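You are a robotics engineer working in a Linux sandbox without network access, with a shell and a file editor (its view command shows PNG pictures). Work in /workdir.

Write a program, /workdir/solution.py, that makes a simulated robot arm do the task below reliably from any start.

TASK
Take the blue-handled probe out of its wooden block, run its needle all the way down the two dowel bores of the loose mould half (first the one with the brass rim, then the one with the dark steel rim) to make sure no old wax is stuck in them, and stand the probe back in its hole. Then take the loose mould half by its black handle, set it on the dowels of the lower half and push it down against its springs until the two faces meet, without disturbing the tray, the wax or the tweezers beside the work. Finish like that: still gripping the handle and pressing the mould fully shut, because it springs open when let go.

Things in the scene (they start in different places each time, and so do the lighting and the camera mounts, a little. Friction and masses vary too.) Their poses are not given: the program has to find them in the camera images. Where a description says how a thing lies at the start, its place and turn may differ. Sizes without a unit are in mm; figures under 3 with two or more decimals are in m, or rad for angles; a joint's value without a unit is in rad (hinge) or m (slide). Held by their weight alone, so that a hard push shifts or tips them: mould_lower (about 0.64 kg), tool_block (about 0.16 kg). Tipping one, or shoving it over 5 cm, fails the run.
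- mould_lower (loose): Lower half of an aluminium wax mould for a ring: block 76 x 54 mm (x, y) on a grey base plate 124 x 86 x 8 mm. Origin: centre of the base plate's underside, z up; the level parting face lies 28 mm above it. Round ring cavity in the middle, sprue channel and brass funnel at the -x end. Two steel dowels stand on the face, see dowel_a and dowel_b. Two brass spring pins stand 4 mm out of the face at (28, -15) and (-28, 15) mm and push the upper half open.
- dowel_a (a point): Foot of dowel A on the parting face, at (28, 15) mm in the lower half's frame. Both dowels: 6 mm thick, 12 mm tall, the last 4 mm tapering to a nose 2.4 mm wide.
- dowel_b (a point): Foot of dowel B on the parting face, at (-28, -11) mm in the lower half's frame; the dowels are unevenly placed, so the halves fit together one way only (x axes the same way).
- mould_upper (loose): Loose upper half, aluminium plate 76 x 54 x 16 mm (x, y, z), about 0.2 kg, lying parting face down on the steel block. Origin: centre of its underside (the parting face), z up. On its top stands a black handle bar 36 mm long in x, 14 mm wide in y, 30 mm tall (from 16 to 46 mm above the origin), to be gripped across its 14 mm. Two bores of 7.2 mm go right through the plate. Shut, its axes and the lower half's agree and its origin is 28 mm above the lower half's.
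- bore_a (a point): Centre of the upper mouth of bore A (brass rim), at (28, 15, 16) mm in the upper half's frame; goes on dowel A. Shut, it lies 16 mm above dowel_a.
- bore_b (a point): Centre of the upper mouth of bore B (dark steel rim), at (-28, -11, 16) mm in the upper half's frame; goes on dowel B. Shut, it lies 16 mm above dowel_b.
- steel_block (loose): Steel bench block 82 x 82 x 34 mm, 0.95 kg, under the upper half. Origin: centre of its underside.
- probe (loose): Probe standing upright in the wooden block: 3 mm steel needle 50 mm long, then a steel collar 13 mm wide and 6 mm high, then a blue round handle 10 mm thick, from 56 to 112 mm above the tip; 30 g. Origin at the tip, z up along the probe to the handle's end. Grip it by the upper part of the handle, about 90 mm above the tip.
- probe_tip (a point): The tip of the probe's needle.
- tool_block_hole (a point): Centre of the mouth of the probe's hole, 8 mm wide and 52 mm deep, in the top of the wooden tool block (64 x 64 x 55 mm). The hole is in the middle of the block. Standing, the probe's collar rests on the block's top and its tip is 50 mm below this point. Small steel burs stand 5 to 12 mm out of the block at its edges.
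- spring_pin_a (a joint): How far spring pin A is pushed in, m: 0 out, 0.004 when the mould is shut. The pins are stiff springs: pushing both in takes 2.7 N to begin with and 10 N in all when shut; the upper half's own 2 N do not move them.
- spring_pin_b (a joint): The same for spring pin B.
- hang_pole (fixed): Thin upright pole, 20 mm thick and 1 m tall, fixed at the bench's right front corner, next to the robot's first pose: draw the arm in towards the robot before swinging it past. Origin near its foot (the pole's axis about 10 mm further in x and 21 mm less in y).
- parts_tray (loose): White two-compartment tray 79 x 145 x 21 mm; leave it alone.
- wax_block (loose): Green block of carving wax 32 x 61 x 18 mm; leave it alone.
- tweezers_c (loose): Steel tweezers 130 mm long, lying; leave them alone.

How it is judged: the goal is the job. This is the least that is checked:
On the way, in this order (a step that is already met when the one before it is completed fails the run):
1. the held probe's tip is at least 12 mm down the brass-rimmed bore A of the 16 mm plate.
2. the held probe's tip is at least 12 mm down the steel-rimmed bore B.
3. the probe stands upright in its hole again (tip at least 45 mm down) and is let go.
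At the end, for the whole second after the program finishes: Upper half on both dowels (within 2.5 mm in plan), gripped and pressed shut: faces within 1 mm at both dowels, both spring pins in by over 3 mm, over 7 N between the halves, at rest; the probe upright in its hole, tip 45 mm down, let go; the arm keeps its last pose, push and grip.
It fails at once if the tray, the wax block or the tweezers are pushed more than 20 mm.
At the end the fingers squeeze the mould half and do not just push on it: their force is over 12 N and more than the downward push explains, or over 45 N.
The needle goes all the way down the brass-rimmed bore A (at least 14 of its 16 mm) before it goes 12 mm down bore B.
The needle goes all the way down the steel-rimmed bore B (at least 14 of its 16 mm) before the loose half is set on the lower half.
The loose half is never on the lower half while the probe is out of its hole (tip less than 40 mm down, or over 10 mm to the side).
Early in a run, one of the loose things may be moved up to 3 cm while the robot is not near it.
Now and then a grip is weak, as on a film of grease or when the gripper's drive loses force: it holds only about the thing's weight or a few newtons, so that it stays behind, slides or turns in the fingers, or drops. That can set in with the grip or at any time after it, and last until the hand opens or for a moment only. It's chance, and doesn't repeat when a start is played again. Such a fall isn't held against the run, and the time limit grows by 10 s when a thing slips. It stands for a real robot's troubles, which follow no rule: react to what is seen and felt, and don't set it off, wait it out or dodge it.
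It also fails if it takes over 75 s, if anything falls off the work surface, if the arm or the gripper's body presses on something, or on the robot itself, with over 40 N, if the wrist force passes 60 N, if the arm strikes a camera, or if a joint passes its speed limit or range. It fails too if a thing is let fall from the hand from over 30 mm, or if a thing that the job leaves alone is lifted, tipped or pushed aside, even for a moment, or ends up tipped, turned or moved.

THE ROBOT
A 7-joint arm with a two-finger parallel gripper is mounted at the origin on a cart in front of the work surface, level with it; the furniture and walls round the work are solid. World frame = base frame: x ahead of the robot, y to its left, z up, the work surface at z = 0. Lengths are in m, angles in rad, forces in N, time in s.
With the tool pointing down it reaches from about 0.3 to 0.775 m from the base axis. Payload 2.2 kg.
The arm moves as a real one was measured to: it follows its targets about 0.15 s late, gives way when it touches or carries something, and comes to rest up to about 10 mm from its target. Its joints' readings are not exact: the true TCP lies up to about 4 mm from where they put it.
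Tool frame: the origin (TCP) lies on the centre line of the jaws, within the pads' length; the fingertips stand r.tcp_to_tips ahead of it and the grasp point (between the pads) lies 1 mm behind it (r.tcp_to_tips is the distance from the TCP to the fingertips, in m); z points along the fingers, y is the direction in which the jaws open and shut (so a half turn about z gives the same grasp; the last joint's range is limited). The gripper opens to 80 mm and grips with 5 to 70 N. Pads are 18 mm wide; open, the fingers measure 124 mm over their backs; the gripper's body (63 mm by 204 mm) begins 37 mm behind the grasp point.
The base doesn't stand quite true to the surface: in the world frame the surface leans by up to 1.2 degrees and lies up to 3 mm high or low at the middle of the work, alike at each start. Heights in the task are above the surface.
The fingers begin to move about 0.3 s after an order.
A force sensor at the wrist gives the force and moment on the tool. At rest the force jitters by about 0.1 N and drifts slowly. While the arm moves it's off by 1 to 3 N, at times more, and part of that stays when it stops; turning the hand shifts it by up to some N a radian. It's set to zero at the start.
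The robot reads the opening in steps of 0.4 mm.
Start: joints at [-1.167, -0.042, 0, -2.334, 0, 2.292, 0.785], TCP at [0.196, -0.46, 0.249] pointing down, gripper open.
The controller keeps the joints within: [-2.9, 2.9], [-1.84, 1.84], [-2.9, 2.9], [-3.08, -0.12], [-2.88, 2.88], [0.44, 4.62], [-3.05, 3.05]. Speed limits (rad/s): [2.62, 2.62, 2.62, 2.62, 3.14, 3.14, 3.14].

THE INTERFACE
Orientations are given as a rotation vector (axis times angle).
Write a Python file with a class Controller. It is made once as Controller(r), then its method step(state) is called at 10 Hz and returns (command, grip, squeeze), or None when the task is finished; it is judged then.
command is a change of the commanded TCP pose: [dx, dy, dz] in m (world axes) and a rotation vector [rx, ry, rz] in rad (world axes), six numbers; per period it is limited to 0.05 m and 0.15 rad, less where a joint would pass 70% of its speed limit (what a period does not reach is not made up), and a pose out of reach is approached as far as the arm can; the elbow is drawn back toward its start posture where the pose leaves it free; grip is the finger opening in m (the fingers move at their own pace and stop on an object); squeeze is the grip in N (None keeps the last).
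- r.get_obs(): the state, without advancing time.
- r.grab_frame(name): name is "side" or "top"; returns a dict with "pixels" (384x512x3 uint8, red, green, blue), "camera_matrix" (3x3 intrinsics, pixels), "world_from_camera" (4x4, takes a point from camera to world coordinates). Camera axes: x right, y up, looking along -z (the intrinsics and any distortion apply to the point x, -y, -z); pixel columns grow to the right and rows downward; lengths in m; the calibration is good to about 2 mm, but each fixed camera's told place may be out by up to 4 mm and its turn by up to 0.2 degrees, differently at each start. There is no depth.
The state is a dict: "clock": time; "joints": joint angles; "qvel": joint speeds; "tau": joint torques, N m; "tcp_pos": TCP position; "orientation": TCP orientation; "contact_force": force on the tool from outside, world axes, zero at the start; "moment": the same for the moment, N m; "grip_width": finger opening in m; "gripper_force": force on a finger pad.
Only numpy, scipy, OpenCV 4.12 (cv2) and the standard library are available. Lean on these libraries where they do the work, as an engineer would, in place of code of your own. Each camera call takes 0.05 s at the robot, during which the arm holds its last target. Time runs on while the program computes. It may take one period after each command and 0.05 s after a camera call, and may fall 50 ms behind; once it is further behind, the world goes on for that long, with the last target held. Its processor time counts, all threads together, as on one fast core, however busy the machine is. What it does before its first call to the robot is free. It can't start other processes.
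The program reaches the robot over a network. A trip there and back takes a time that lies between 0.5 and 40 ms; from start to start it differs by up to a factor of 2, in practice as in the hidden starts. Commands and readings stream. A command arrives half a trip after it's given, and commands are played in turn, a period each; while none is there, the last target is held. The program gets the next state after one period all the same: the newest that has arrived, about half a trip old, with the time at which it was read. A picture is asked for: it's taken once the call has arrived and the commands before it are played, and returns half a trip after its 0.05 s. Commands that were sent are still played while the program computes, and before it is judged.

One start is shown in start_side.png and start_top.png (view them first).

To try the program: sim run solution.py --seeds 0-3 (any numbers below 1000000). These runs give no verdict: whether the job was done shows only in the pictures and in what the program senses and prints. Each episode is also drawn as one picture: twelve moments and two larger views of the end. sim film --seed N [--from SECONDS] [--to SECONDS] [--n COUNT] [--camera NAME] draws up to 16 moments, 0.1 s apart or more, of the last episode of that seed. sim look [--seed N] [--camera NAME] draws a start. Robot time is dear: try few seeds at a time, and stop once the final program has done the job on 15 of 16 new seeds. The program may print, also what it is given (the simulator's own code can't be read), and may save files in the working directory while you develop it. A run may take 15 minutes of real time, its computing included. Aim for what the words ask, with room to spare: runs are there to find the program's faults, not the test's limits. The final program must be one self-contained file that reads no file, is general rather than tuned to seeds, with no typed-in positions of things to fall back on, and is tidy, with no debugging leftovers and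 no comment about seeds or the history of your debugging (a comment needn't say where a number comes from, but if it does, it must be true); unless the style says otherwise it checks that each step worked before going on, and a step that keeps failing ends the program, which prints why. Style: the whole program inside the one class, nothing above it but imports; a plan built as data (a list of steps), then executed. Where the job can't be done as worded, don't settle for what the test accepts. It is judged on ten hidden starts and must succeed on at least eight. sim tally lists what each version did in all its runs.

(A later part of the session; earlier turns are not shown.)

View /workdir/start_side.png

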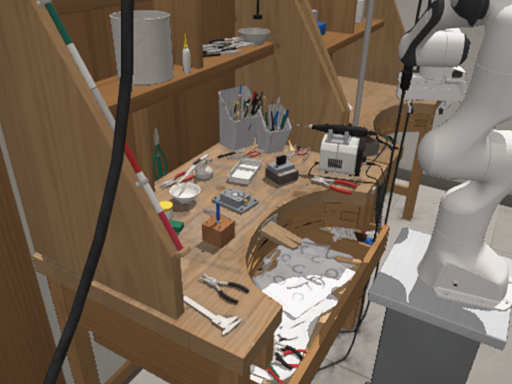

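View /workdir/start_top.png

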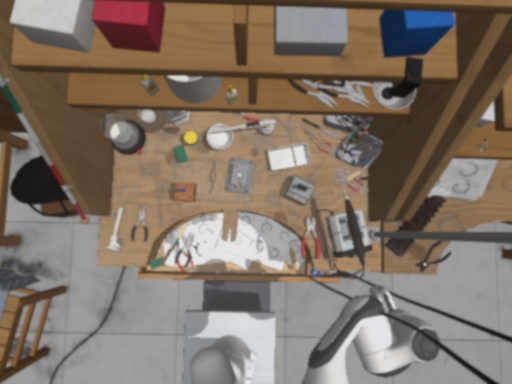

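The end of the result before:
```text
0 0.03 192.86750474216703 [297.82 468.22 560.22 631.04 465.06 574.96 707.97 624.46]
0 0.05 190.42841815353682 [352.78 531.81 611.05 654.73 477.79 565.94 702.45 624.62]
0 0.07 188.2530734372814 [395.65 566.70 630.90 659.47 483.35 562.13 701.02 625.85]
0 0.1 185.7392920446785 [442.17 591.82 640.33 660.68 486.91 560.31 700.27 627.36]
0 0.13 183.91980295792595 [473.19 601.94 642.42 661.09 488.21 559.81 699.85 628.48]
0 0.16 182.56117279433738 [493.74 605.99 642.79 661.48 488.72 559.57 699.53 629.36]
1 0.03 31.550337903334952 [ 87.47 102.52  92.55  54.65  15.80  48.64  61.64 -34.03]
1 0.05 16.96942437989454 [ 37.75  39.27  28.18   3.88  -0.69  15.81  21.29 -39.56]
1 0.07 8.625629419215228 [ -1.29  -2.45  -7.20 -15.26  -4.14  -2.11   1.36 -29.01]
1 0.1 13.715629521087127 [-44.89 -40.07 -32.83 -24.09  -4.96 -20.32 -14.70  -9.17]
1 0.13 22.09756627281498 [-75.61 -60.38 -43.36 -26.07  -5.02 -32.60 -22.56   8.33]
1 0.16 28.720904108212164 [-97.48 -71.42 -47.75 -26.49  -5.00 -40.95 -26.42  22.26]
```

```bash
cd /workdir; cat > dev/p4.py <<'E'
from p3 import *
Qt=targets(.07,1)
Kq=np.diag([40,30,50,25,35,25,10.]);Kx=np.diag([750,750,750,15,15,15.])
for i in list(range(36,len(log),4)):
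    T,J=fk(Q[i]);_,_,p,R=log[i-2]
    e=err(p,Rot.from_rotvec(R).as_matrix(),T)
    d=np.linalg.pinv(J)@e;N=np.eye(7)-np.linalg.pinv(J)@J
    print(log[i][0],'%.1f'%log[i][1]['clock'],(Q[i+1]-Q[i-1])*5e3 if i+1<len(log) else 0,J.T@Kx@e+Kq@(d+N@(Qt[i-2]-Q[i])),TAU[i][[0,2,4,6]])
E
python3 dev/p4.py
```

```text
swing 3.8 [ 61.02  -0.02 -60.95   0.91   0.01  -0.07 -17.94] [ 0.83  0.71 -0.13  1.20 -1.16  1.18 -0.35] [ 0.78  0.29 -0.29 -0.36]
swing 4.2 [ 59.32   0.02 -59.78   1.45   0.04   0.02  -5.59] [ 0.79  0.62  0.01  1.23 -0.79  1.19 -0.32] [ 0.66  0.09  0.05 -0.38]
swing 4.6 [ 51.35   0.04 -51.17   1.11  -0.06   0.00  -4.02] [ 0.89  0.57  0.26  1.23 -0.48  1.20 -0.31] [ 0.65 -0.03  0.35 -0.37]
steps 5.1 [ 21.82  -0.06 -20.18  12.47   0.04  -0.01  -0.06] [ 1.00  0.55  0.65  1.90 -0.22  1.40 -0.30] [ 0.75 -0.13  0.58 -0.37]
steps 5.5 [ 37.73  -0.05 -37.82  -0.07  -0.06  -0.04  -3.06] [ 1.09  1.09  0.59  1.10  0.01  1.11 -0.31] [ 0.65 -0.20  0.80 -0.37]
steps 5.9 [ 33.89   6.30 -32.73   7.86  -0.03   0.05  -0.95] [ 1.16  1.48  0.66  1.05  0.19  1.03 -0.31] [ 0.61 -0.32  0.97 -0.37]
steps 6.3 [ 26.28  -0.13 -28.29   0.09  -0.12   0.01  -4.80] [ 1.17  1.40  0.67  0.29  0.39  0.81 -0.32] [ 0.58 -0.40  1.15 -0.37]
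steps 6.7 [ 24.44  -0.05 -23.55   0.07   2.67   0.02  -2.55] [ 1.36  1.36  0.82  0.32  0.56  0.83 -0.32] [ 0.64 -0.40  1.27 -0.37]
steps 7.1 [ 19.42   0.03 -20.27  -0.02   6.85   0.05  -6.04] [ 1.41  1.42  0.82 -0.51  0.60  0.59 -0.32] [ 0.71 -0.40  1.27 -0.37]
steps 7.5 [ 25.44   0.06 -10.52  -0.98   7.52   0.04  -0.63] [ 2.12  1.42  1.46 -0.62  0.67  0.56 -0.28] [ 1.10 -0.07  1.26 -0.32]
steps 7.9 [ 12.71   0.10 -16.30   0.03   3.19  -0.02   0.02] [ 1.44  1.32  0.72 -0.50  0.63  0.59 -0.27] [ 0.73 -0.44  1.27 -0.34]
steps 8.3 [ 19.58   0.10 -13.82  -0.55   3.63   0.03  -0.06] [ 1.23  1.23  0.41 -0.50  0.61  0.60 -0.20] [ 0.37 -0.77  1.28 -0.25]
steps 8.7 [  5.56  -0.01 -18.71   0.01   1.40  -0.04  -2.99] [ 0.77  1.19 -0.10 -0.35  0.59  0.64 -0.29] [ 0.21 -0.97  1.29 -0.36]
steps 9.1 [12.22  0.05 -8.25 -0.04  3.12  0.01  0.01] [ 1.52  1.19  0.57 -0.35  0.65  0.65 -0.32] [ 0.59 -0.65  1.28 -0.36]
steps 9.5 [ 1.39 -0.05 -7.32 -0.12  3.98  0.07 -8.95] [ 1.70  1.16  0.77 -0.21  0.67  0.69 -0.33] [ 0.88 -0.38  1.25 -0.36]
steps 9.9 [ 5.78 -0.06 -6.81 -0.03  1.84 -0.09 -1.36] [ 1.56  0.24  0.50  0.39  0.68  0.70 -0.33] [ 0.66 -0.63  1.27 -0.37]
steps 10.3 [ 5.98  0.02 -5.70  0.10  1.64  0.03 -1.12] [ 1.62  0.24  0.47  0.39  0.69  0.70 -0.34] [ 0.65 -0.64  1.27 -0.37]
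steps 10.7 [ 4.98  0.03 -4.92  0.78  1.38  0.08 -1.13] [ 1.66 -0.61  0.46  0.90  0.71  0.68 -0.34] [ 0.66 -0.65  1.27 -0.37]
steps 11.1 [ 4.49  0.05 -4.43  0.07  1.12  0.03 -0.71] [ 1.69  0.30  0.41  0.31  0.70  0.67 -0.34] [ 0.66 -0.65  1.27 -0.37]
steps 11.5 [ 3.70 -0.02 -3.66 -0.05  1.13 -0.03 -0.90] [ 1.71  0.29  0.38  0.31  0.71  0.67 -0.34] [ 0.66 -0.67  1.27 -0.37]
steps 11.9 [ 3.30 -0.00 -3.20 -0.05  1.02  0.05 -0.60] [ 1.72  1.20  0.33 -0.28  0.71  0.66 -0.34] [ 0.66 -0.68  1.27 -0.38]
ramp 12.5 [ 1.94  0.06 -0.59  0.08  0.55 -0.02 -0.06] [ 1.79  1.15  0.37  0.15  0.72  0.79 -0.34] [ 0.70 -0.66  1.28 -0.37]
ramp 12.9 [ 4.30  2.67 -1.67 14.41  0.82 -0.02  0.02] [ 1.82  1.16  0.34  1.55  0.71  1.18 -0.31] [ 0.66 -0.69  1.28 -0.34]
ramp 13.3 [ 4.02 27.25 -1.45 33.71  0.55 -0.02 -0.03] [ 1.84  1.44  0.32  1.48  0.72  1.00 -0.29] [ 0.66 -0.67  1.27 -0.32]
ramp 13.7 [ 2.36 12.53 -2.47 12.22  0.65  0.01  0.03] [ 1.75  1.50  0.19  0.65  0.72  0.58 -0.28] [ 0.60 -0.71  1.27 -0.31]
ramp 14.1 [ 0.07 -0.11 -2.33 -4.01  0.02  0.06  0.01] [ 1.77  1.57  0.19 -0.96  0.74  0.11 -0.31] [ 0.65 -0.67  1.28 -0.34]
ramp 14.5 [  0.01   0.00  -2.70 -14.15  -0.01  -0.09  -0.39] [ 1.74  0.58  0.16 -1.03  0.75  0.20 -0.34] [ 0.63 -0.68  1.27 -0.37]
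ramp 14.9 [ 6.46  0.07 -0.31 -7.86  1.44  0.04 -0.54] [ 2.16 -0.47  0.58 -0.70  0.79  0.41 -0.33] [ 0.88 -0.40  1.26 -0.35]
ramp 15.3 [16.79 -0.09  0.08 -2.35  2.74  0.00 -0.00] [ 2.09 -0.62  0.66 -0.70  0.80  0.43 -0.16] [ 0.64 -0.40  1.27 -0.16]
ramp 15.7 [17.41  0.03 -0.05 -2.00  3.05 -0.11  0.03] [ 2.11 -0.78  0.80 -0.68  0.82  0.45  0.00] [ 0.67 -0.23  1.27  0.01]
ramp 16.1 [ 6.03  0.03 -1.61 -0.55  1.34  0.06  0.00] [ 1.35 -0.92  0.14 -0.58  0.78  0.49  0.12] [ 0.24 -0.62  1.28  0.11]
ramp 16.5 [  0.00   0.05 -16.64   0.07   0.10  -0.11   0.01] [ 0.82 -0.97 -0.21 -0.33  0.71  0.56 -0.03] [-0.10 -0.69  1.25 -0.09]
ramp 16.9 [  0.01   0.02 -15.77  -0.11   0.05   0.08  -0.05] [ 0.54 -1.01 -0.19 -0.08  0.65  0.64 -0.21] [-0.46 -0.75  1.23 -0.25]
down 17.3 [-0.02  0.11 -7.37 -1.34  0.06 -0.11 -2.56] [ 0.62 -0.33  0.22 -0.18  0.63  0.74 -0.34] [-0.55 -0.59  1.21 -0.37]
down 17.7 [  0.05 232.71  -0.06   1.20   0.08 231.46  -0.04] [ 1.13  6.40  0.70 -0.99  0.62  1.96 -0.30] [-0.12 -0.15  1.19 -0.34]
down 18.1 [  0.04 347.01  -0.01 135.45  -0.04 210.35  -0.06] [ 1.75  5.94  1.30  1.41  0.58  2.24 -0.26] [ 0.49  0.60  1.07 -0.29]
down 18.5 [  5.06 239.54  -0.05 128.39   0.03 110.34  -0.04] [ 1.92  3.50  1.49  2.17  0.55  1.99 -0.21] [ 0.59  0.87  1.01 -0.24]
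down 18.9 [-0.02  3.97  0.14 13.45  0.01  0.02  0.00] [ 1.81  0.81  1.41  1.70  0.55  1.50 -0.20] [ 0.58  0.93  1.00 -0.24]
touch 19.5 [ 0.08 -0.05  0.04  0.00  0.08  0.00  0.05] [ 1.81  1.02  1.40  1.44  0.56  1.40 -0.20] [ 0.58  0.93  0.99 -0.24]
touch 19.9 [ 0.05 27.87  0.02  0.19 -0.10 24.37 -0.02] [ 1.82  2.00  1.38  1.33  0.55  1.58 -0.20] [ 0.58  0.94  0.98 -0.23]
touch 20.3 [ 0.02 28.97 -0.06  8.67 -0.09 20.22  0.01] [ 1.79  1.87  1.35  1.56  0.55  1.62 -0.20] [ 0.56  0.92  0.97 -0.24]
touch 20.7 [ 0.02 30.05  0.02  9.22  0.04 20.59 -0.03] [ 1.78  1.86  1.33  1.58  0.55  1.62 -0.20] [ 0.55  0.94  0.97 -0.23]
touch 21.1 [-0.05 30.07 -0.03  9.52 -0.06 20.26  0.04] [ 1.76  1.88  1.31  1.58  0.54  1.61 -0.20] [ 0.53  0.95  0.95 -0.23]
touch 21.5 [ 0.05 30.31 -0.00 10.05 -0.16 19.97 -0.04] [ 1.74  1.88  1.29  1.60  0.54  1.61 -0.20] [ 0.52  0.94  0.94 -0.23]
touch 21.9 [ 0.05 30.42  0.03 10.45 -0.06 19.68 -0.06] [ 1.73  1.88  1.27  1.61  0.53  1.61 -0.20] [ 0.51  0.94  0.94 -0.23]
touch 22.3 [-0.02  7.00 -0.05  2.90  0.06  5.33  0.06] [ 1.72  2.24  1.26  1.45  0.53  1.57 -0.20] [ 0.50  0.95  0.93 -0.23]
touch 22.7 [ 0.03  0.58  0.06 -0.01 -0.06 -0.01  0.00] [ 1.72  4.55  1.23  0.49  0.53  1.48 -0.20] [ 0.51  0.95  0.93 -0.23]
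touch 23.1 [ 0.11  0.71  0.01 -0.06 -0.01 -0.04 -0.03] [ 1.73  6.82  1.21 -0.42  0.52  1.41 -0.20] [ 0.52  0.96  0.92 -0.23]
touch 23.5 [ 0.02 -0.03 -0.01  0.02  0.01 -0.03  0.08] [ 1.73  7.37  1.21 -0.65  0.52  1.39 -0.20] [ 0.52  0.96  0.92 -0.23]
up 24.1 [ 0.76 -1.55 -0.02  0.52 -0.05  0.04 -0.04] [ 2.00  5.38  1.49  0.15  0.53  1.47 -0.19] [ 0.75  1.18  0.91 -0.21]
up 24.5 [  67.26 -480.16    1.75  -23.52    5.56 -347.54    1.88] [  3.27 -13.12   2.95   2.15   0.78  -1.33   0.19] [0.61 1.30 1.19 0.31]
up 24.9 [  48.66 -522.11   12.15  -33.76    1.59 -500.61   55.55] [ 2.85 -7.20  2.49  0.16  0.98 -2.29  0.44] [0.47 0.86 1.26 0.37]
probe 25.3 [ 24.11 -41.69  15.50 -14.61   1.63 -55.18  40.20] [ 3.05  1.40  2.72 -2.74  1.06 -1.48  0.44] [1.23 1.39 1.29 0.38]
probe 25.7 [250.75   0.45 141.79 -31.05  -0.05  -0.02 379.06] [ 8.95  1.77  8.18 -1.79  1.39 -0.23  0.87] [1.69 1.96 0.87 0.38]
probe 26.1 [324.38 112.51 122.16  78.48  -0.17  21.08 457.67] [8.83 2.79 7.71 2.28 0.43 2.06 1.00] [ 0.95  1.69 -0.13  0.36]
probe 26.5 [235.08 165.46  15.24 173.81 -40.34   0.09 287.34] [ 4.68  2.34  3.63  3.15 -0.73  1.99  0.77] [-0.02  1.41 -0.48  0.34]
probe 26.9 [  0.58   7.39 -18.49  11.67   0.07   0.09   1.36] [ 0.32  1.10 -1.03  1.47 -1.08  1.00  0.39] [ 0.68  0.68 -0.35  0.31]
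probe 27.5 [ 18.17  12.79 -20.85   0.11   0.11   0.01   0.06] [ 1.03  2.10 -0.39  0.76 -0.76  0.97  0.33] [ 0.93  0.53 -0.04  0.29]
probe 27.9 [ 44.48 232.57 -49.15  -0.04  -0.12 214.45   0.09] [ 1.07  6.28 -0.50 -1.59 -0.91  1.71  0.34] [ 0.86  0.59 -0.17  0.29]
probe 28.3 [ 35.18 136.04 -37.24   0.01  -0.06 145.50  -0.07] [ 0.87  2.73 -0.29  0.75 -1.08  1.79  0.34] [ 0.89  0.78 -0.25  0.26]
probe 28.7 [ 21.42  -0.00 -20.57   4.71   0.01   0.66   0.07] [ 0.80  0.50  0.03  1.76 -0.88  1.53  0.32] [0.87 0.62 0.02 0.23]
probe 29.1 [ 25.35  40.75 -19.49  49.24  -0.00   0.02   0.00] [ 0.99  2.02  0.35  2.11 -0.68  1.48  0.35] [0.85 0.51 0.29 0.26]
close 29.5 [ 24.99  14.42 -23.95  11.51   0.07   0.07   0.04] [ 0.95  1.34  0.51  1.75 -0.50  1.36  0.35] [0.89 0.51 0.48 0.24]
close 30.1 [ 11.72  -0.04 -11.72  -0.06   0.02   0.05   0.04] [ 1.02  1.17  0.68  1.68 -0.32  1.34  0.33] [0.91 0.43 0.67 0.22]
close 30.4 [ 10.83  -0.02 -10.70   0.21   0.01   0.01  -0.00] [ 1.07  1.15  0.78  1.68 -0.16  1.34  0.32] [0.88 0.36 0.83 0.20]
close 30.9 [ 8.90  0.00 -9.13  0.33 -0.01  0.03 -0.03] [ 1.10  1.15  0.83  1.68 -0.02  1.34  0.30] [0.84 0.25 0.97 0.19]
lift 31.4 [ 2.75  0.08 -3.68  9.45 -0.02 -0.06  0.01] [1.16 0.42 0.94 2.02 0.12 1.34 0.29] [0.86 0.22 1.08 0.17]
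lift 31.8 [   3.36 -143.14   -3.33    7.99    0.23  -77.64   -0.11] [ 1.34 -6.27  1.22  2.72  0.37 -0.61  0.24] [0.91 0.25 1.24 0.15]
lift 32.2 [   5.90 -176.21   -4.49    0.82    8.02 -171.40    0.16] [ 1.47 -3.84  1.27  1.29  0.58 -1.24  0.18] [ 0.86 -0.01  1.31  0.10]
lift 32.6 [  1.41 -15.96 -32.08  -0.05   1.09 -29.79  -0.07] [ 0.32 -0.58  0.01 -0.40  0.52 -1.19  0.07] [ 0.08 -0.74  1.34 -0.02]
lift 33.0 [-200.82 -108.08 -123.11  -96.84   35.98  -19.51 -319.09] [-6.65 -2.31 -4.64 -2.52  0.03 -1.77 -0.70] [-2.28 -1.51  1.37 -0.38]
lift 33.4 [-216.67  -79.20  -77.67  -53.02   31.36  -23.27 -318.05] [-4.53 -1.59 -2.66 -1.74  0.19 -1.44 -0.73] [-0.74 -0.72  1.32 -0.35]
lift 33.8 [-19.05  -3.73   1.33  -2.33   2.80  -3.33 -32.67] [ 1.30 -0.88  2.79 -1.46  0.75 -1.27 -0.38] [-0.01  0.38  1.29 -0.35]
lift 34.4 [0.04 0.05 3.91 0.05 0.33 0.03 0.02] [ 0.72 -1.00  2.67 -1.31  0.64 -1.21 -0.32] [-0.72  0.43  1.18 -0.34]
lift 34.8 [ -0.07  -0.02  -1.09  -0.07  17.66   0.03 811.58] [-0.75 -0.99 -0.98 -1.32  2.19 -1.25  3.32] [-0.35 -1.12  1.38  0.51]
lift 35.2 [ 66.52   0.02 -63.86  -1.61  18.82   0.02 935.66] [ 0.64 -0.99 -1.77 -1.28  2.53 -1.24  3.54] [ 0.80 -1.23  1.39  0.38]
lift 35.6 [  0.03  -0.06  -0.04  -0.05  -0.01  -0.09 102.26] [ 1.53 -1.00  0.42 -1.22  1.12 -1.20  0.61] [ 0.27 -1.13  1.32  0.34]
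lift 36.2 [  0.03   0.06  -0.10   0.00   0.08  -0.02 141.45] [ 1.05 -1.01  0.81 -1.22  1.05 -1.20  0.80] [-0.26 -0.55  1.20  0.43]
lift 36.6 [  27.44    0.00  -32.23   -1.27    9.32    0.01 1027.02] [ 0.39 -1.01 -2.43 -1.21  2.83 -1.23  3.94] [ 0.83 -1.52  1.44  0.49]
lift 37.0 [ 44.53  -0.05 -42.68  -1.57   8.11  -0.03 773.23] [ 0.99 -1.00 -1.84 -1.13  2.51 -1.20  2.88] [ 0.55 -1.63  1.40  0.33]
lift 37.4 0 [ 1.73 -1.03  0.53 -1.07  1.23 -1.16  0.43] [-0.02 -0.95  1.25  0.36]
```

```bash
cd /workdir; cat > dev/armsim.py <<'E'
from kin import *
Kq=np.diag([40,30,50,25,35,25,10.]);Kx=np.diag([750,750,750,15,15,15.])
Dq=np.diag([4,6,5,5,3,2,1.]);Dx=np.diag([37,37,37,2,2,2.])
class Arm:
    def __init__(s,q,fp=(.9,1.4,.5,1.4,.65,1.4,.33),fn=(.5,1.,.9,1.,1.15,1.2,.33),delay=.085):
        s.q=np.array(q,float);s.v=np.zeros(7);s.qt=s.q.copy();s.fp=np.array(fp);s.fn=np.array(fn);s.hist=[s.q.copy()]*3;s.delay=delay;s.F=np.zeros(6);s.z=np.zeros(7)
    def step(s,p,R):
        T,J=fk(s.qt);q=s.qt+.07*(np.eye(7)-np.linalg.pinv(J)@J)[:,2]*-s.qt[2]
        for k in range(3):
            T,J=fk(q);q=q+np.linalg.pinv(J)@err(p,R,T)
        s.qt=q;s.hist=s.hist[1:]+[q];H=np.array(s.hist)
        T,J=fk(s.q);K=J.T@Kx@J+Kq;D=J.T@Dx@J+Dq
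        M=J[:3].T@J[:3]*4.+np.diag([.4,.6,.4,.3,.1,.1,.06]);dt=.01
        A=M/dt+D
        for i in range(10):
            t=(i+1)*dt-s.delay;u=t/.1
            qt=H[1]+(H[2]-H[1])*u if u>0 else H[1]+(H[1]-H[0])*u
            b=M@s.v/dt+K@(qt-s.q)+J.T@s.F;v=s.v.copy()
            for it in range(12):
                for j in range(7):
                    r=b[j]-A[j]@v+A[j,j]*v[j]
                    v[j]=(max(r-s.fp[j],0)+min(r+s.fn[j],0))/A[j,j]
            s.v=v;s.q=s.q+v*dt
        return s.q.copy()
if __name__=='__main__':
    import pickle
    np.set_printoptions(precision=1,suppress=True,linewidth=200,floatmode='fixed')
    log,fr=pickle.load(open('data/exp1.pkl','rb'))
    a=Arm(log[0][1]['joints']);out=[]
    for i,(t,s,p,R) in enumerate(log[:-2]):
        q=a.step(p,Rot.from_rotvec(R).as_matrix());s=log[i+2][1]
        e=err(s['tcp_pos'],Rot.from_rotvec(s['orientation']).as_matrix(),fk(q)[0])
        if i%8==0:print(t,i,e*1e3)
E
python3 dev/armsim.py
```

```text
swing 0 [ 0.1  0.1 -1.7  0.2  0.1  0.3]
swing 8 [  7.9  13.0   1.8 -11.3   3.8  68.6]
swing 16 [ 3.3  5.5 -3.3 -5.1 10.3 45.5]
swing 24 [11.2  7.3 -8.8  1.7 13.3 89.3]
swing 32 [-0.3 -0.4 -2.1  1.7  7.3  2.0]
swing 40 [ 0.1 -1.0 -1.5  0.7  6.2 -0.8]
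steps 48 [ 0.1 -1.7 -1.3  0.4  5.7 -1.7]
steps 56 [-0.0 -2.1 -1.7  0.8  6.5 -2.2]
steps 64 [ 0.0 -2.4 -1.4  0.3  5.9 -2.3]
steps 72 [ 0.0 -2.0 -1.4  0.0  6.0 -1.6]
steps 80 [-0.2 -2.4 -1.5 -0.1  6.3 -1.9]
steps 88 [-0.2 -2.7 -1.5 -0.2  6.2 -2.2]
steps 96 [-0.2 -2.3 -1.5 -0.1  6.2 -2.2]
steps 104 [-0.0 -2.3 -1.4 -0.3  5.9 -2.2]
steps 112 [-0.0 -2.3 -1.3 -0.3  5.9 -2.2]
ramp 120 [-0.0 -2.2 -1.3 -0.2  5.9 -2.0]
ramp 128 [ 1.0 -2.3 -1.5 -0.3  5.4 -1.8]
ramp 136 [-0.6 -2.3 -1.9 -0.1  7.2 -1.9]
ramp 144 [-0.8 -1.5 -2.0 -0.2  7.7 -1.0]
ramp 152 [-0.9 -1.5 -2.2 -0.7  8.0 -0.5]
ramp 160 [-1.0 -2.5 -2.1 -1.0  7.9 -1.9]
down 168 [-2.0 -1.8 -3.3 -0.4 10.3 -1.6]
down 176 [ 0.1 -2.1 -9.3 -0.8  8.4 -1.2]
down 184 [-0.8 -2.1 -1.3 -2.3  2.1 -1.1]
touch 192 [-1.1 -2.1 -2.1 -2.2  2.8 -1.0]
touch 200 [-1.2 -2.1 -2.0 -2.2  2.7 -0.9]
touch 208 [-1.2 -2.1 -2.0 -2.3  2.6 -0.9]
touch 216 [-1.2 -2.1  1.1 -2.5  2.2 -0.8]
touch 224 [-1.4 -2.1 10.4 -2.9  2.3 -0.8]
up 232 [-2.2 -1.9 10.3 -2.6  4.2 -0.6]
up 240 [ 1.5 -1.2 10.3 -2.8 -1.8  1.5]
probe 248 [-1.6 14.2 -2.4 -0.5  7.8  3.7]
probe 256 [-0.5  3.7 -2.6 -2.8  4.9  4.6]
probe 264 [-0.6 -1.3 -4.7 -5.1  7.0  3.5]
probe 272 [ 0.1 -0.6 -2.8 -4.6  1.0  4.3]
probe 280 [-0.2 -1.3 -2.1 -6.8  0.3  4.3]
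close 288 [-0.4 -1.9 -1.4 -7.6 -0.4  3.8]
close 296 [-0.2 -2.1 -1.3 -7.7 -0.7  3.4]
lift 304 [ 1.2 -2.1  4.5 -8.4  1.7  1.6]
lift 312 [ 3.4 -8.4 -1.3 -7.4  2.3 -6.7]
lift 320 [ 2.1 -9.9 -0.6 -2.4  0.1 -5.1]
lift 328 [  1.1  -2.2  -1.7  -2.5   1.2 -12.1]
lift 336 [  1.1  -2.7  -1.9  -1.8   1.4 -30.2]
lift 344 [  1.0  -2.7  -1.9  -2.2   1.5 -38.3]
lift 352 [  0.9  -2.9  -2.2  -4.3   1.9 -12.4]
```

```bash
cd /workdir; cat > dev/ctl.py <<'E'
from armsim import *
np.set_printoptions(precision=1,suppress=True,linewidth=200,floatmode='fixed')
FR=np.array([.7,1.2,.7,1.2,.9,1.3,.33])
def run(seed,ff=.85,eps=.0006,ki=.12,lag=2,lead=0.,verbose=False,kp=0.):
    rng=np.random.default_rng(seed);k=rng.uniform(.8,1.2,7)
    a=Arm([-.1+rng.uniform(-.2,.3),.2,rng.uniform(-.15,.15),-2.2,0,2.4,-.8],np.array([.7,1.3,.7,1.3,.75,1.35,.33])*k,np.array([.7,1.1,.7,1.1,1.05,1.25,.33])*k,delay=rng.uniform(.03,.06))
    a.F[2]=-.3;T,_=fk(a.q);R=Rot.from_euler('xz',[np.pi,np.pi/2]).as_matrix();p=T[:3,3].copy();bias=np.array([0,-.0013,.0007])
    ref=[];tags=[]
    def go(d,n,tag,lin=False):
        p0=ref[-1] if ref else p
        for i in range(1,n+1):
            u=i/n;ref.append(p0+np.array(d)*(u if lin else u*u*(3-2*u)));tags.append(tag)
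    go([.03,.1,0],12,'mv');go([0,0,-.04],7,'mv');go([0,0,0],4,'hold');go([0,0,-.012],6,'app',1);go([0,0,-.02],10,'in',1)
    for d in([.003,0],[-.003,.003],[0,-.006]):
        go([0,0,.008],3,'up');go([*d,0],3,'side');go([0,0,0],2,'hold');go([0,0,-.004],3,'app',1);go([0,0,-.004],3,'in',1)
    go([0,0,.03],6,'out');go([.05,.03,0],8,'mv');go([0,0,0],4,'hold');go([0,0,-.012],6,'app',1);go([0,0,-.02],10,'in',1)
    I=np.zeros(6);q=a.q.copy();qs=[q];E=[];
    for i,x in enumerate(ref):
        q=qs[-1];T,J=fk(q);Jp=np.linalg.pinv(J)
        e=err(x,R,T);ed=err(ref[max(i-lag,0)],R,T)
        dq=Jp@e-.2*q[2]*(np.eye(7)-Jp@J)[:,2]
        w=Jp.T@(ff*FR*np.clip(dq/eps,-1,1))
        off=np.linalg.solve(Kx+Jp.T@Kq@Jp,w)
        v=(x-ref[max(i-1,0)])*10;sp=np.linalg.norm(x-ref[max(i-4,0)])*2.5
        ed[:3]+=np.cross(ed[3:],[0,0,-.09])
        if sp<.04:I[:3]+=ki*np.clip(ed[:3],-.003,.003)
        c=off+I;c[:3]+=x+bias+lead*v+kp*np.clip(ed[:3],-.003,.003)*(sp<.04)
        a.step(c[:3],Rot.from_rotvec(c[3:]).as_matrix()@R);qs.append(a.q.copy())
        T,_=fk(a.q);tip=T[:3,3]+.09*T[:3,2]-(x+[0,0,-.09]);E.append(tip)
        if verbose:print(tags[i],tip*1e3,I[:3]*1e3,err(x,R,T)[3:]*1e3)
    E=np.array(E)*1e3;m=np.array(tags)=='in';o=np.array(tags)=='out';n=np.linalg.norm(E[:,:2],axis=1)
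    return n[m].mean(),n[m].max(),n[o].max()
if __name__=='__main__':
  for kw in[dict(ff=0),dict(),dict(ff=.7),dict(ff=1),dict(eps=.0003),dict(eps=.0015),dict(eps=.003,ff=1),dict(ki=.2),dict(ki=.06),dict(lead=.1,lag=1),dict(kp=.5),dict(kp=.5,eps=.0015)]:
    print(kw,np.mean([run(s,**kw) for s in range(6)],0)*10)
  run(0,verbose=True)
E
python3 dev/ctl.py
```

```text
{'ff': 0} [22.9 35.3 57.7]
{} [ 7.2 14.0 18.6]
{'ff': 0.7} [11.1 25.0 27.6]
{'ff': 1} [4.4 8.2 8.2]
{'eps': 0.0003} [ 7.2 13.9 18.4]
{'eps': 0.0015} [ 7.4 14.5 17.8]
{'eps': 0.003, 'ff': 1} [3.8 6.8 9.3]
{'ki': 0.2} [ 6.3 14.3 20.5]
{'ki': 0.06} [ 8.5 13.6 17.6]
{'lead': 0.1, 'lag': 1} [ 7.3 12.7 21.9]
{'kp': 0.5} [ 6.1 12.0 19.3]
{'kp': 0.5, 'eps': 0.0015} [ 6.0 12.1 18.9]
mv [-0.6 -1.7  0.0] [0.1 0.2 0.0] [ -2.6  -0.1 -89.9]
mv [-2.0 -6.8  0.2] [0.1 0.4 0.0] [ -2.6   0.3 -47.9]
mv [ -3.3 -11.1   0.8] [ 0.2  0.6 -0.0] [ -2.8   2.3 -17.1]
mv [ -4.1 -12.9   1.3] [ 0.2  0.6 -0.0] [-3.3  5.3 -9.2]
mv [ -4.6 -13.2   1.5] [ 0.2  0.6 -0.0] [-4.5  8.5 -7.9]
mv [ -4.8 -13.2   1.5] [ 0.2  0.6 -0.0] [-6.4 10.8 -7.4]
mv [ -4.9 -12.9   1.4] [ 0.2  0.6 -0.0] [-8.6 11.5 -6.9]
mv [ -4.7 -11.9   1.5] [ 0.2  0.6 -0.0] [-10.9  11.4  -6.3]
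mv [ -4.2 -10.0   1.5] [ 0.2  0.6 -0.0] [-12.9  10.8  -5.6]
mv [-3.4 -7.4  1.4] [ 0.2  0.6 -0.0] [-14.0  10.0  -5.2]
mv [-2.3 -4.3  1.1] [ 0.2  0.6 -0.0] [-13.7   9.0  -4.6]
mv [-0.6 -1.1  0.7] [ 0.2  0.6 -0.0] [-11.4   7.8  -2.0]
mv [0.8 0.8 2.5] [ 0.2  0.6 -0.0] [-9.2  6.2  0.3]
mv [1.0 0.7 6.7] [ 0.1  0.5 -0.0] [-7.6  4.2  1.1]
mv [-0.4 -0.0 10.6] [-0.0  0.4 -0.2] [-4.7 -1.8  1.6]
mv [-2.0 -1.0 12.1] [-0.0  0.4 -0.2] [-2.0 -8.3  2.5]
mv [-2.7 -1.6 10.6] [-0.0  0.4 -0.2] [-1.4 -9.9  3.1]
mv [-2.7 -1.7  7.3] [-0.0  0.4 -0.2] [-1.7 -9.8  3.3]
mv [-2.4 -1.6  2.8] [-0.0  0.4 -0.2] [-2.2 -9.6  3.3]
hold [-2.1 -1.4 -0.6] [ 0.3  0.6 -0.2] [-2.6 -9.1  3.4]
hold [-1.8 -1.2 -1.0] [ 0.5  0.8 -0.2] [-2.7 -8.0  3.1]
hold [-1.5 -1.0 -0.8] [ 0.7  0.9 -0.0] [-2.7 -6.9  2.7]
hold [-1.2 -0.8 -0.1] [0.9 1.0 0.1] [-2.7 -5.6  2.4]
app [-0.9 -0.7  2.6] [1.0 1.1 0.1] [-2.7 -4.3  2.2]
app [-1.0 -0.8  4.2] [1.2 1.2 0.0] [-2.2 -4.8  2.1]
app [-1.3 -0.8  4.2] [ 1.3  1.3 -0.3] [-1.7 -6.0  2.0]
app [-1.3 -0.8  3.4] [ 1.4  1.4 -0.5] [-1.5 -6.4  1.9]
app [-1.2 -0.7  2.7] [ 1.6  1.5 -0.7] [-1.5 -6.3  1.8]
app [-1.0 -0.6  2.5] [ 1.7  1.6 -0.8] [-1.4 -6.0  1.6]
in [-0.9 -0.5  2.5] [ 1.9  1.7 -0.8] [-1.4 -5.7  1.5]
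in [-0.8 -0.5  2.6] [ 2.0  1.7 -0.9] [-1.3 -5.5  1.4]
in [-0.8 -0.4  2.6] [ 2.1  1.8 -1.0] [-1.3 -5.4  1.3]
in [-0.7 -0.4  2.5] [ 2.2  1.8 -1.0] [-1.2 -5.3  1.3]
in [-0.7 -0.4  2.4] [ 2.2  1.9 -1.1] [-1.1 -5.2  1.2]
in [-0.6 -0.3  2.3] [ 2.3  1.9 -1.1] [-1.1 -5.1  1.1]
in [-0.6 -0.3  2.3] [ 2.4  2.0 -1.2] [-1.0 -5.0  1.1]
in [-0.5 -0.3  2.3] [ 2.5  2.0 -1.2] [-0.9 -4.8  1.0]
in [-0.5 -0.3  2.3] [ 2.5  2.0 -1.3] [-0.9 -4.7  1.0]
in [-0.5 -0.2  2.2] [ 2.6  2.1 -1.3] [-0.8 -4.6  0.9]
up [-0.5 -0.2 -1.6] [ 2.7  2.1 -1.3] [-0.8 -4.5  0.8]
up [-0.3 -0.2 -5.2] [ 2.7  2.1 -1.4] [-0.8 -3.8  0.7]
up [ 0.9  0.2 -4.7] [ 2.7  2.1 -1.2] [-1.7  0.2  0.5]
side [ 1.8  0.6 -1.4] [ 2.6  2.1 -0.9] [-2.8  5.7  0.5]
side [1.1 0.7 0.3] [ 2.3  2.1 -0.7] [-3.4  8.4  0.5]
side [0.8 0.8 0.8] [ 2.0  2.0 -0.8] [-3.5  8.7  0.5]
hold [1.6 1.0 1.1] [ 1.8  1.9 -0.9] [-3.4  8.3  0.6]
hold [2.3 1.2 0.1] [ 1.6  1.7 -1.0] [-3.2  7.3  0.6]
app [2.3 1.2 0.4] [ 1.4  1.6 -1.0] [-3.0  5.9  0.7]
app [1.8 1.0 0.8] [ 1.1  1.5 -0.9] [-2.6  4.4  0.8]
app [0.9 0.5 1.1] [ 0.9  1.3 -0.8] [-1.9  2.3  1.1]
in [0.2 0.1 1.4] [ 0.8  1.3 -0.8] [-1.3  0.4  1.4]
in [-0.3 -0.2  1.6] [ 0.7  1.3 -0.8] [-0.8 -1.5  1.7]
in [-0.9 -0.5  1.7] [ 0.8  1.3 -0.8] [-0.3 -3.4  1.9]
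up [-1.4 -0.6 -1.4] [ 0.9  1.3 -0.9] [ 0.1 -5.0  2.0]
up [-1.3 -0.6 -5.1] [ 1.1  1.4 -1.0] [ 0.1 -4.8  2.0]
up [-0.2 -0.4 -5.0] [ 1.2  1.5 -0.8] [-0.7 -1.2  2.0]
side [ 2.3 -0.8 -1.3] [ 1.2  1.5 -0.5] [-2.0  4.6  2.0]
side [ 4.2 -1.6  0.6] [ 1.1  1.5 -0.3] [-2.4  6.9  1.3]
side [ 3.3 -0.9  0.4] [ 0.7  1.6 -0.4] [-1.9  5.5 -0.1]
hold [ 1.2  0.5 -0.4] [ 0.4  1.6 -0.4] [-1.0  3.0 -0.7]
hold [ 0.1  0.7 -0.6] [ 0.3  1.5 -0.4] [-0.7  1.8  1.2]
app [0.0 0.7 0.9] [ 0.3  1.4 -0.3] [-0.7  2.0  1.2]
app [-0.0  0.6  2.1] [ 0.3  1.4 -0.3] [-0.6  1.8  1.2]
app [-0.3  0.6  2.5] [ 0.3  1.3 -0.4] [-0.3  0.4  1.2]
in [-0.7  0.4  2.3] [ 0.3  1.2 -0.5] [ 0.2 -1.8  1.3]
in [-1.1  0.2  2.1] [ 0.4  1.2 -0.6] [ 0.7 -3.9  1.5]
in [-1.5 -0.0  2.0] [ 0.5  1.1 -0.7] [ 1.2 -5.9  1.7]
up [-1.8 -0.1 -1.3] [ 0.7  1.1 -0.8] [ 1.4 -6.7  1.8]
up [-1.7 -0.2 -5.2] [ 0.9  1.1 -0.9] [ 1.4 -6.4  1.9]
up [-0.6 -0.1 -5.2] [ 1.1  1.2 -0.7] [ 0.7 -3.0  2.1]
side [ 1.3  1.6 -1.3] [ 1.2  1.2 -0.4] [-0.5  3.4  2.4]
side [2.3 3.4 0.9] [ 1.0  1.2 -0.2] [-0.5  6.7  4.1]
side [2.0 2.1 0.7] [ 0.8  1.1 -0.3] [1.4 5.9 6.1]
hold [ 1.1 -0.6 -0.2] [ 0.5  1.0 -0.4] [3.1 3.8 6.3]
hold [ 0.5 -0.9 -0.5] [ 0.4  1.1 -0.4] [1.3 2.3 4.1]
app [ 0.4 -0.6  1.0] [ 0.3  1.2 -0.3] [-0.7  1.9  2.8]
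app [ 0.4 -0.6  2.1] [ 0.3  1.3 -0.3] [-0.6  1.7  2.8]
app [-0.0 -0.6  2.5] [ 0.2  1.4 -0.4] [-0.3  0.1  2.8]
in [-0.5 -0.7  2.3] [ 0.2  1.4 -0.5] [ 0.2 -2.1  2.6]
in [-0.9 -0.6  2.1] [ 0.3  1.5 -0.6] [ 0.6 -4.2  2.4]
in [-1.5 -0.6  2.0] [ 0.4  1.6 -0.7] [ 1.1 -6.1  2.2]
out [-1.7 -0.5 -1.4] [ 0.6  1.7 -0.8] [ 1.1 -6.6  2.1]
out [-1.5 -0.5 -6.9] [ 0.8  1.7 -0.9] [ 1.0 -6.2  2.1]
out [ -0.0  -0.2 -11.0] [ 1.0  1.8 -0.7] [-0.1 -1.1  2.1]
out [  2.2   0.3 -11.0] [ 1.0  1.8 -0.7] [-1.7  6.3  2.1]
out [ 2.8  0.3 -7.9] [ 1.0  1.8 -0.7] [-1.9  8.8  2.1]
out [ 2.5  0.1 -2.9] [ 1.0  1.8 -0.7] [-1.5  8.5  2.1]
mv [-0.0 -1.3  0.8] [ 0.7  1.8 -0.7] [-1.1  7.7  2.1]
mv [-5.2 -4.2  1.7] [ 0.4  1.8 -0.8] [-1.2  8.2  1.5]
mv [-10.3  -6.3   2.1] [ 0.4  1.8 -0.8] [-2.1 11.1 -1.1]
mv [-12.7  -6.5   2.1] [ 0.4  1.8 -0.8] [-3.3 15.0 -5.4]
mv [-12.5  -5.6   2.2] [ 0.4  1.8 -0.8] [-4.4 18.1 -8.9]
mv [-10.5  -4.7   2.2] [ 0.4  1.8 -0.8] [-5.1 19.3 -7.6]
mv [-7.0 -3.6  1.8] [ 0.4  1.8 -0.8] [-5.2 18.4 -3.2]
mv [-2.1 -1.5  1.0] [ 0.4  1.8 -0.8] [-4.8 15.8  0.1]
hold [ 1.7  0.6 -0.0] [ 0.4  1.8 -0.8] [-3.9 11.8  1.1]
hold [ 2.6  1.1 -0.9] [ 0.2  1.7 -0.7] [-2.8  7.6  1.3]
hold [ 2.0  0.9 -1.3] [-0.1  1.6 -0.6] [-2.0  4.8  1.3]
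hold [ 1.4  0.7 -1.3] [-0.3  1.4 -0.5] [-1.7  3.6  1.3]
app [0.5 0.5 1.1] [-0.5  1.4 -0.3] [-1.5  3.0  1.3]
app [-0.4  0.3  2.7] [-0.5  1.3 -0.2] [-1.1  1.7  1.3]
app [-0.8  0.2  3.7] [-0.5  1.3 -0.3] [-0.8  0.2  1.3]
app [-1.7 -0.1  3.5] [-0.4  1.3 -0.5] [ 0.1 -3.1  1.3]
app [-2.3 -0.2  3.0] [-0.2  1.3 -0.7] [ 0.9 -6.2  1.3]
app [-2.2 -0.3  2.7] [ 0.1  1.3 -0.8] [ 1.3 -7.5  1.5]
in [-1.8 -0.4  2.6] [ 0.3  1.3 -0.9] [ 1.3 -7.3  1.8]
in [-1.6 -0.5  2.4] [ 0.6  1.4 -1.0] [ 1.2 -6.9  1.9]
in [-1.5 -0.5  2.3] [ 0.8  1.4 -1.0] [ 1.1 -6.7  2.0]
in [-1.4 -0.5  2.2] [ 0.9  1.5 -1.0] [ 1.0 -6.5  2.0]
in [-1.3 -0.5  2.2] [ 1.1  1.5 -1.1] [ 0.9 -6.3  2.1]
in [-1.2 -0.5  2.2] [ 1.3  1.6 -1.1] [ 0.8 -6.1  2.2]
in [-1.1 -0.5  2.2] [ 1.4  1.7 -1.1] [ 0.7 -5.9  2.3]
in [-1.1 -0.5  2.2] [ 1.5  1.7 -1.1] [ 0.7 -5.7  2.3]
in [-1.0 -0.5  2.2] [ 1.7  1.8 -1.2] [ 0.7 -5.4  2.3]
in [-1.0 -0.5  2.2] [ 1.8  1.8 -1.2] [ 0.8 -5.2  2.2]
```

```bash
cd /workdir; cat > dev/p5.py <<'E'
from t4 import *
from kin import *
log,fr=pickle.load(open('data/exp1.pkl','rb'))
np.set_printoptions(precision=3)
for i in(200,210,214,220,226,229):print(log[i][1]['contact_force'],log[i][1]['moment'])
print(np.std([l[1]['moment'] for l in log[85:115]],0),np.std([l[1]['contact_force'] for l in log[85:115]],0))
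for i in(0,45,100,260,300,335,350,len(log)-1):print(log[i][1]['contact_force'],log[i][1]['moment'])
V.GAM=1.8;V.BLUR['top']=1.;V.OFF=1;V.LAM=2
v=V();a=np.arange(32)*np.pi/16
v.models['cap']=[np.c_[np.cos(a),np.sin(a),a*0]*.05,np.c_[np.cos(a),np.sin(a),a*0]*.035];v.cols['cap']=np.float32([[90,88,88],[85,82,82]])
obs=[];ims=[]
for tag,f,s in fr:
    T=fk(s['joints'])[0];c=T[:3,3]-T[:3,2]*.29;f=f['top']
    def pl(p):
        M=P(p[0],p[1],c[2],0);M[:3,:3]*=p[2];return [('cap',M)]
    d,_=v.shift(f,'top',pl([c[0],c[1],.75]),6);g=v.ground(f,v.project(f,c)+d,c[2]);dbg=[]
    p,sc,_,it=v.fit(f,'top',pl,[g[0],g[1],.75],np.array([.001,.001,.02]),25,dbg)
    print(tag,c,(p[:2]-c[:2])*1e3,p[2]*50,sc,it);obs.append((f,T,v.project(f,np.r_[p[:2],c[2]])));ims.append(cv2.resize(dbg[0],(600,200),interpolation=0))
from scipy.optimize import least_squares
r=least_squares(lambda x:np.concatenate([v.project(f,T[:3,3]-T[:3,2]*x[0])+x[1:]-u for f,T,u in obs[1:]]),[.29,0,0]);print(r.x,r.fun)
cv2.imwrite('pics/cap.png',np.hstack([np.vstack(ims[:5]),np.vstack(ims[5:10])]).clip(0,255).astype(np.uint8)[...,::-1])
d=D[6];cv2.imwrite('pics/both.png',cv2.resize(np.hstack([d['side'][0]['pixels'],d['top'][0]['pixels']]),None,fx=2,fy=2)[...,::-1])
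E
python3 dev/p5.py
```

View /workdir/pics/cap.png

View /workdir/pics/both.png

View /workdir/pics/film_16_6.png

```text
[-1.765 -2.095  0.391] [-0.098  0.074 -0.084]
[-1.649 -1.655  0.334] [-0.101  0.064 -0.088]
[-1.93  -1.916 -0.268] [-0.091  0.069 -0.086]
[-5.803 -1.351  8.391] [ 0.04   0.953 -0.085]
[-7.467 -1.355 14.129] [ 0.084  1.205 -0.08 ]
[-7.382 -1.338 14.558] [ 0.078  1.201 -0.087]
[0.007 0.004 0.004] [0.164 0.131 0.219]
[0. 0. 0.] [0.003 0.001 0.001]
[-1.979 -1.983 -0.112] [-0.108  0.09  -0.096]
[-1.688 -2.186  0.301] [-0.083  0.085 -0.094]
[-0.905 -2.002 -0.149] [-0.111  0.086 -0.095]
[-1.788 -1.783 -0.318] [-0.089  0.097 -0.093]
[-0.951 -1.206  0.359] [-0.058  0.124 -0.09 ]
[-1.981 -0.853 -0.075] [ 0.005  0.118 -0.055]
[-1.425 -0.321 -0.874] [ 0.027  0.103 -0.035]
 [ 0.196 -0.459  0.54 ] [3.246 2.031] 32.81367924037476 0.4705429 10
swing [ 0.519 -0.081  0.452] [-0.325 -0.005] 33.91138989316286 0.49012673 15
steps [ 0.521 -0.08   0.453] [-0.509  0.498] 33.879161217829285 0.522187 13
down [ 0.549 -0.082  0.329] [-0.404 -0.105] 34.080152312757114 0.51767474 10
touch [ 0.549 -0.082  0.299] [-0.202  0.491] 34.39822257034343 0.52487993 11
probe [0.547 0.197 0.463] [-2.255 -2.028] 32.898795985361055 0.6136687 9
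probe [0.555 0.203 0.385] [-2.261 -1.759] 32.907799118340684 0.5894604 8
close [0.554 0.205 0.385] [-2.618 -1.827] 32.888090968589154 0.625963 8
lift [0.572 0.051 0.477] [-1.459 -0.062] 33.553387314177215 0.545446 8
lift [0.572 0.05  0.477] [-1.501  0.094] 33.45328048847197 0.46345168 10
lift [0.572 0.05  0.477] [-1.577  0.218] 33.502252481422055 0.49713254 13
[ 0.283 -0.232  0.113] [-0.222  0.324  0.018  0.256 -0.251  0.326 -0.047  0.393 -0.175 -0.371 -0.101 -0.333 -0.098 -0.474  0.242 -0.02   0.285 -0.035  0.348 -0.066]
```

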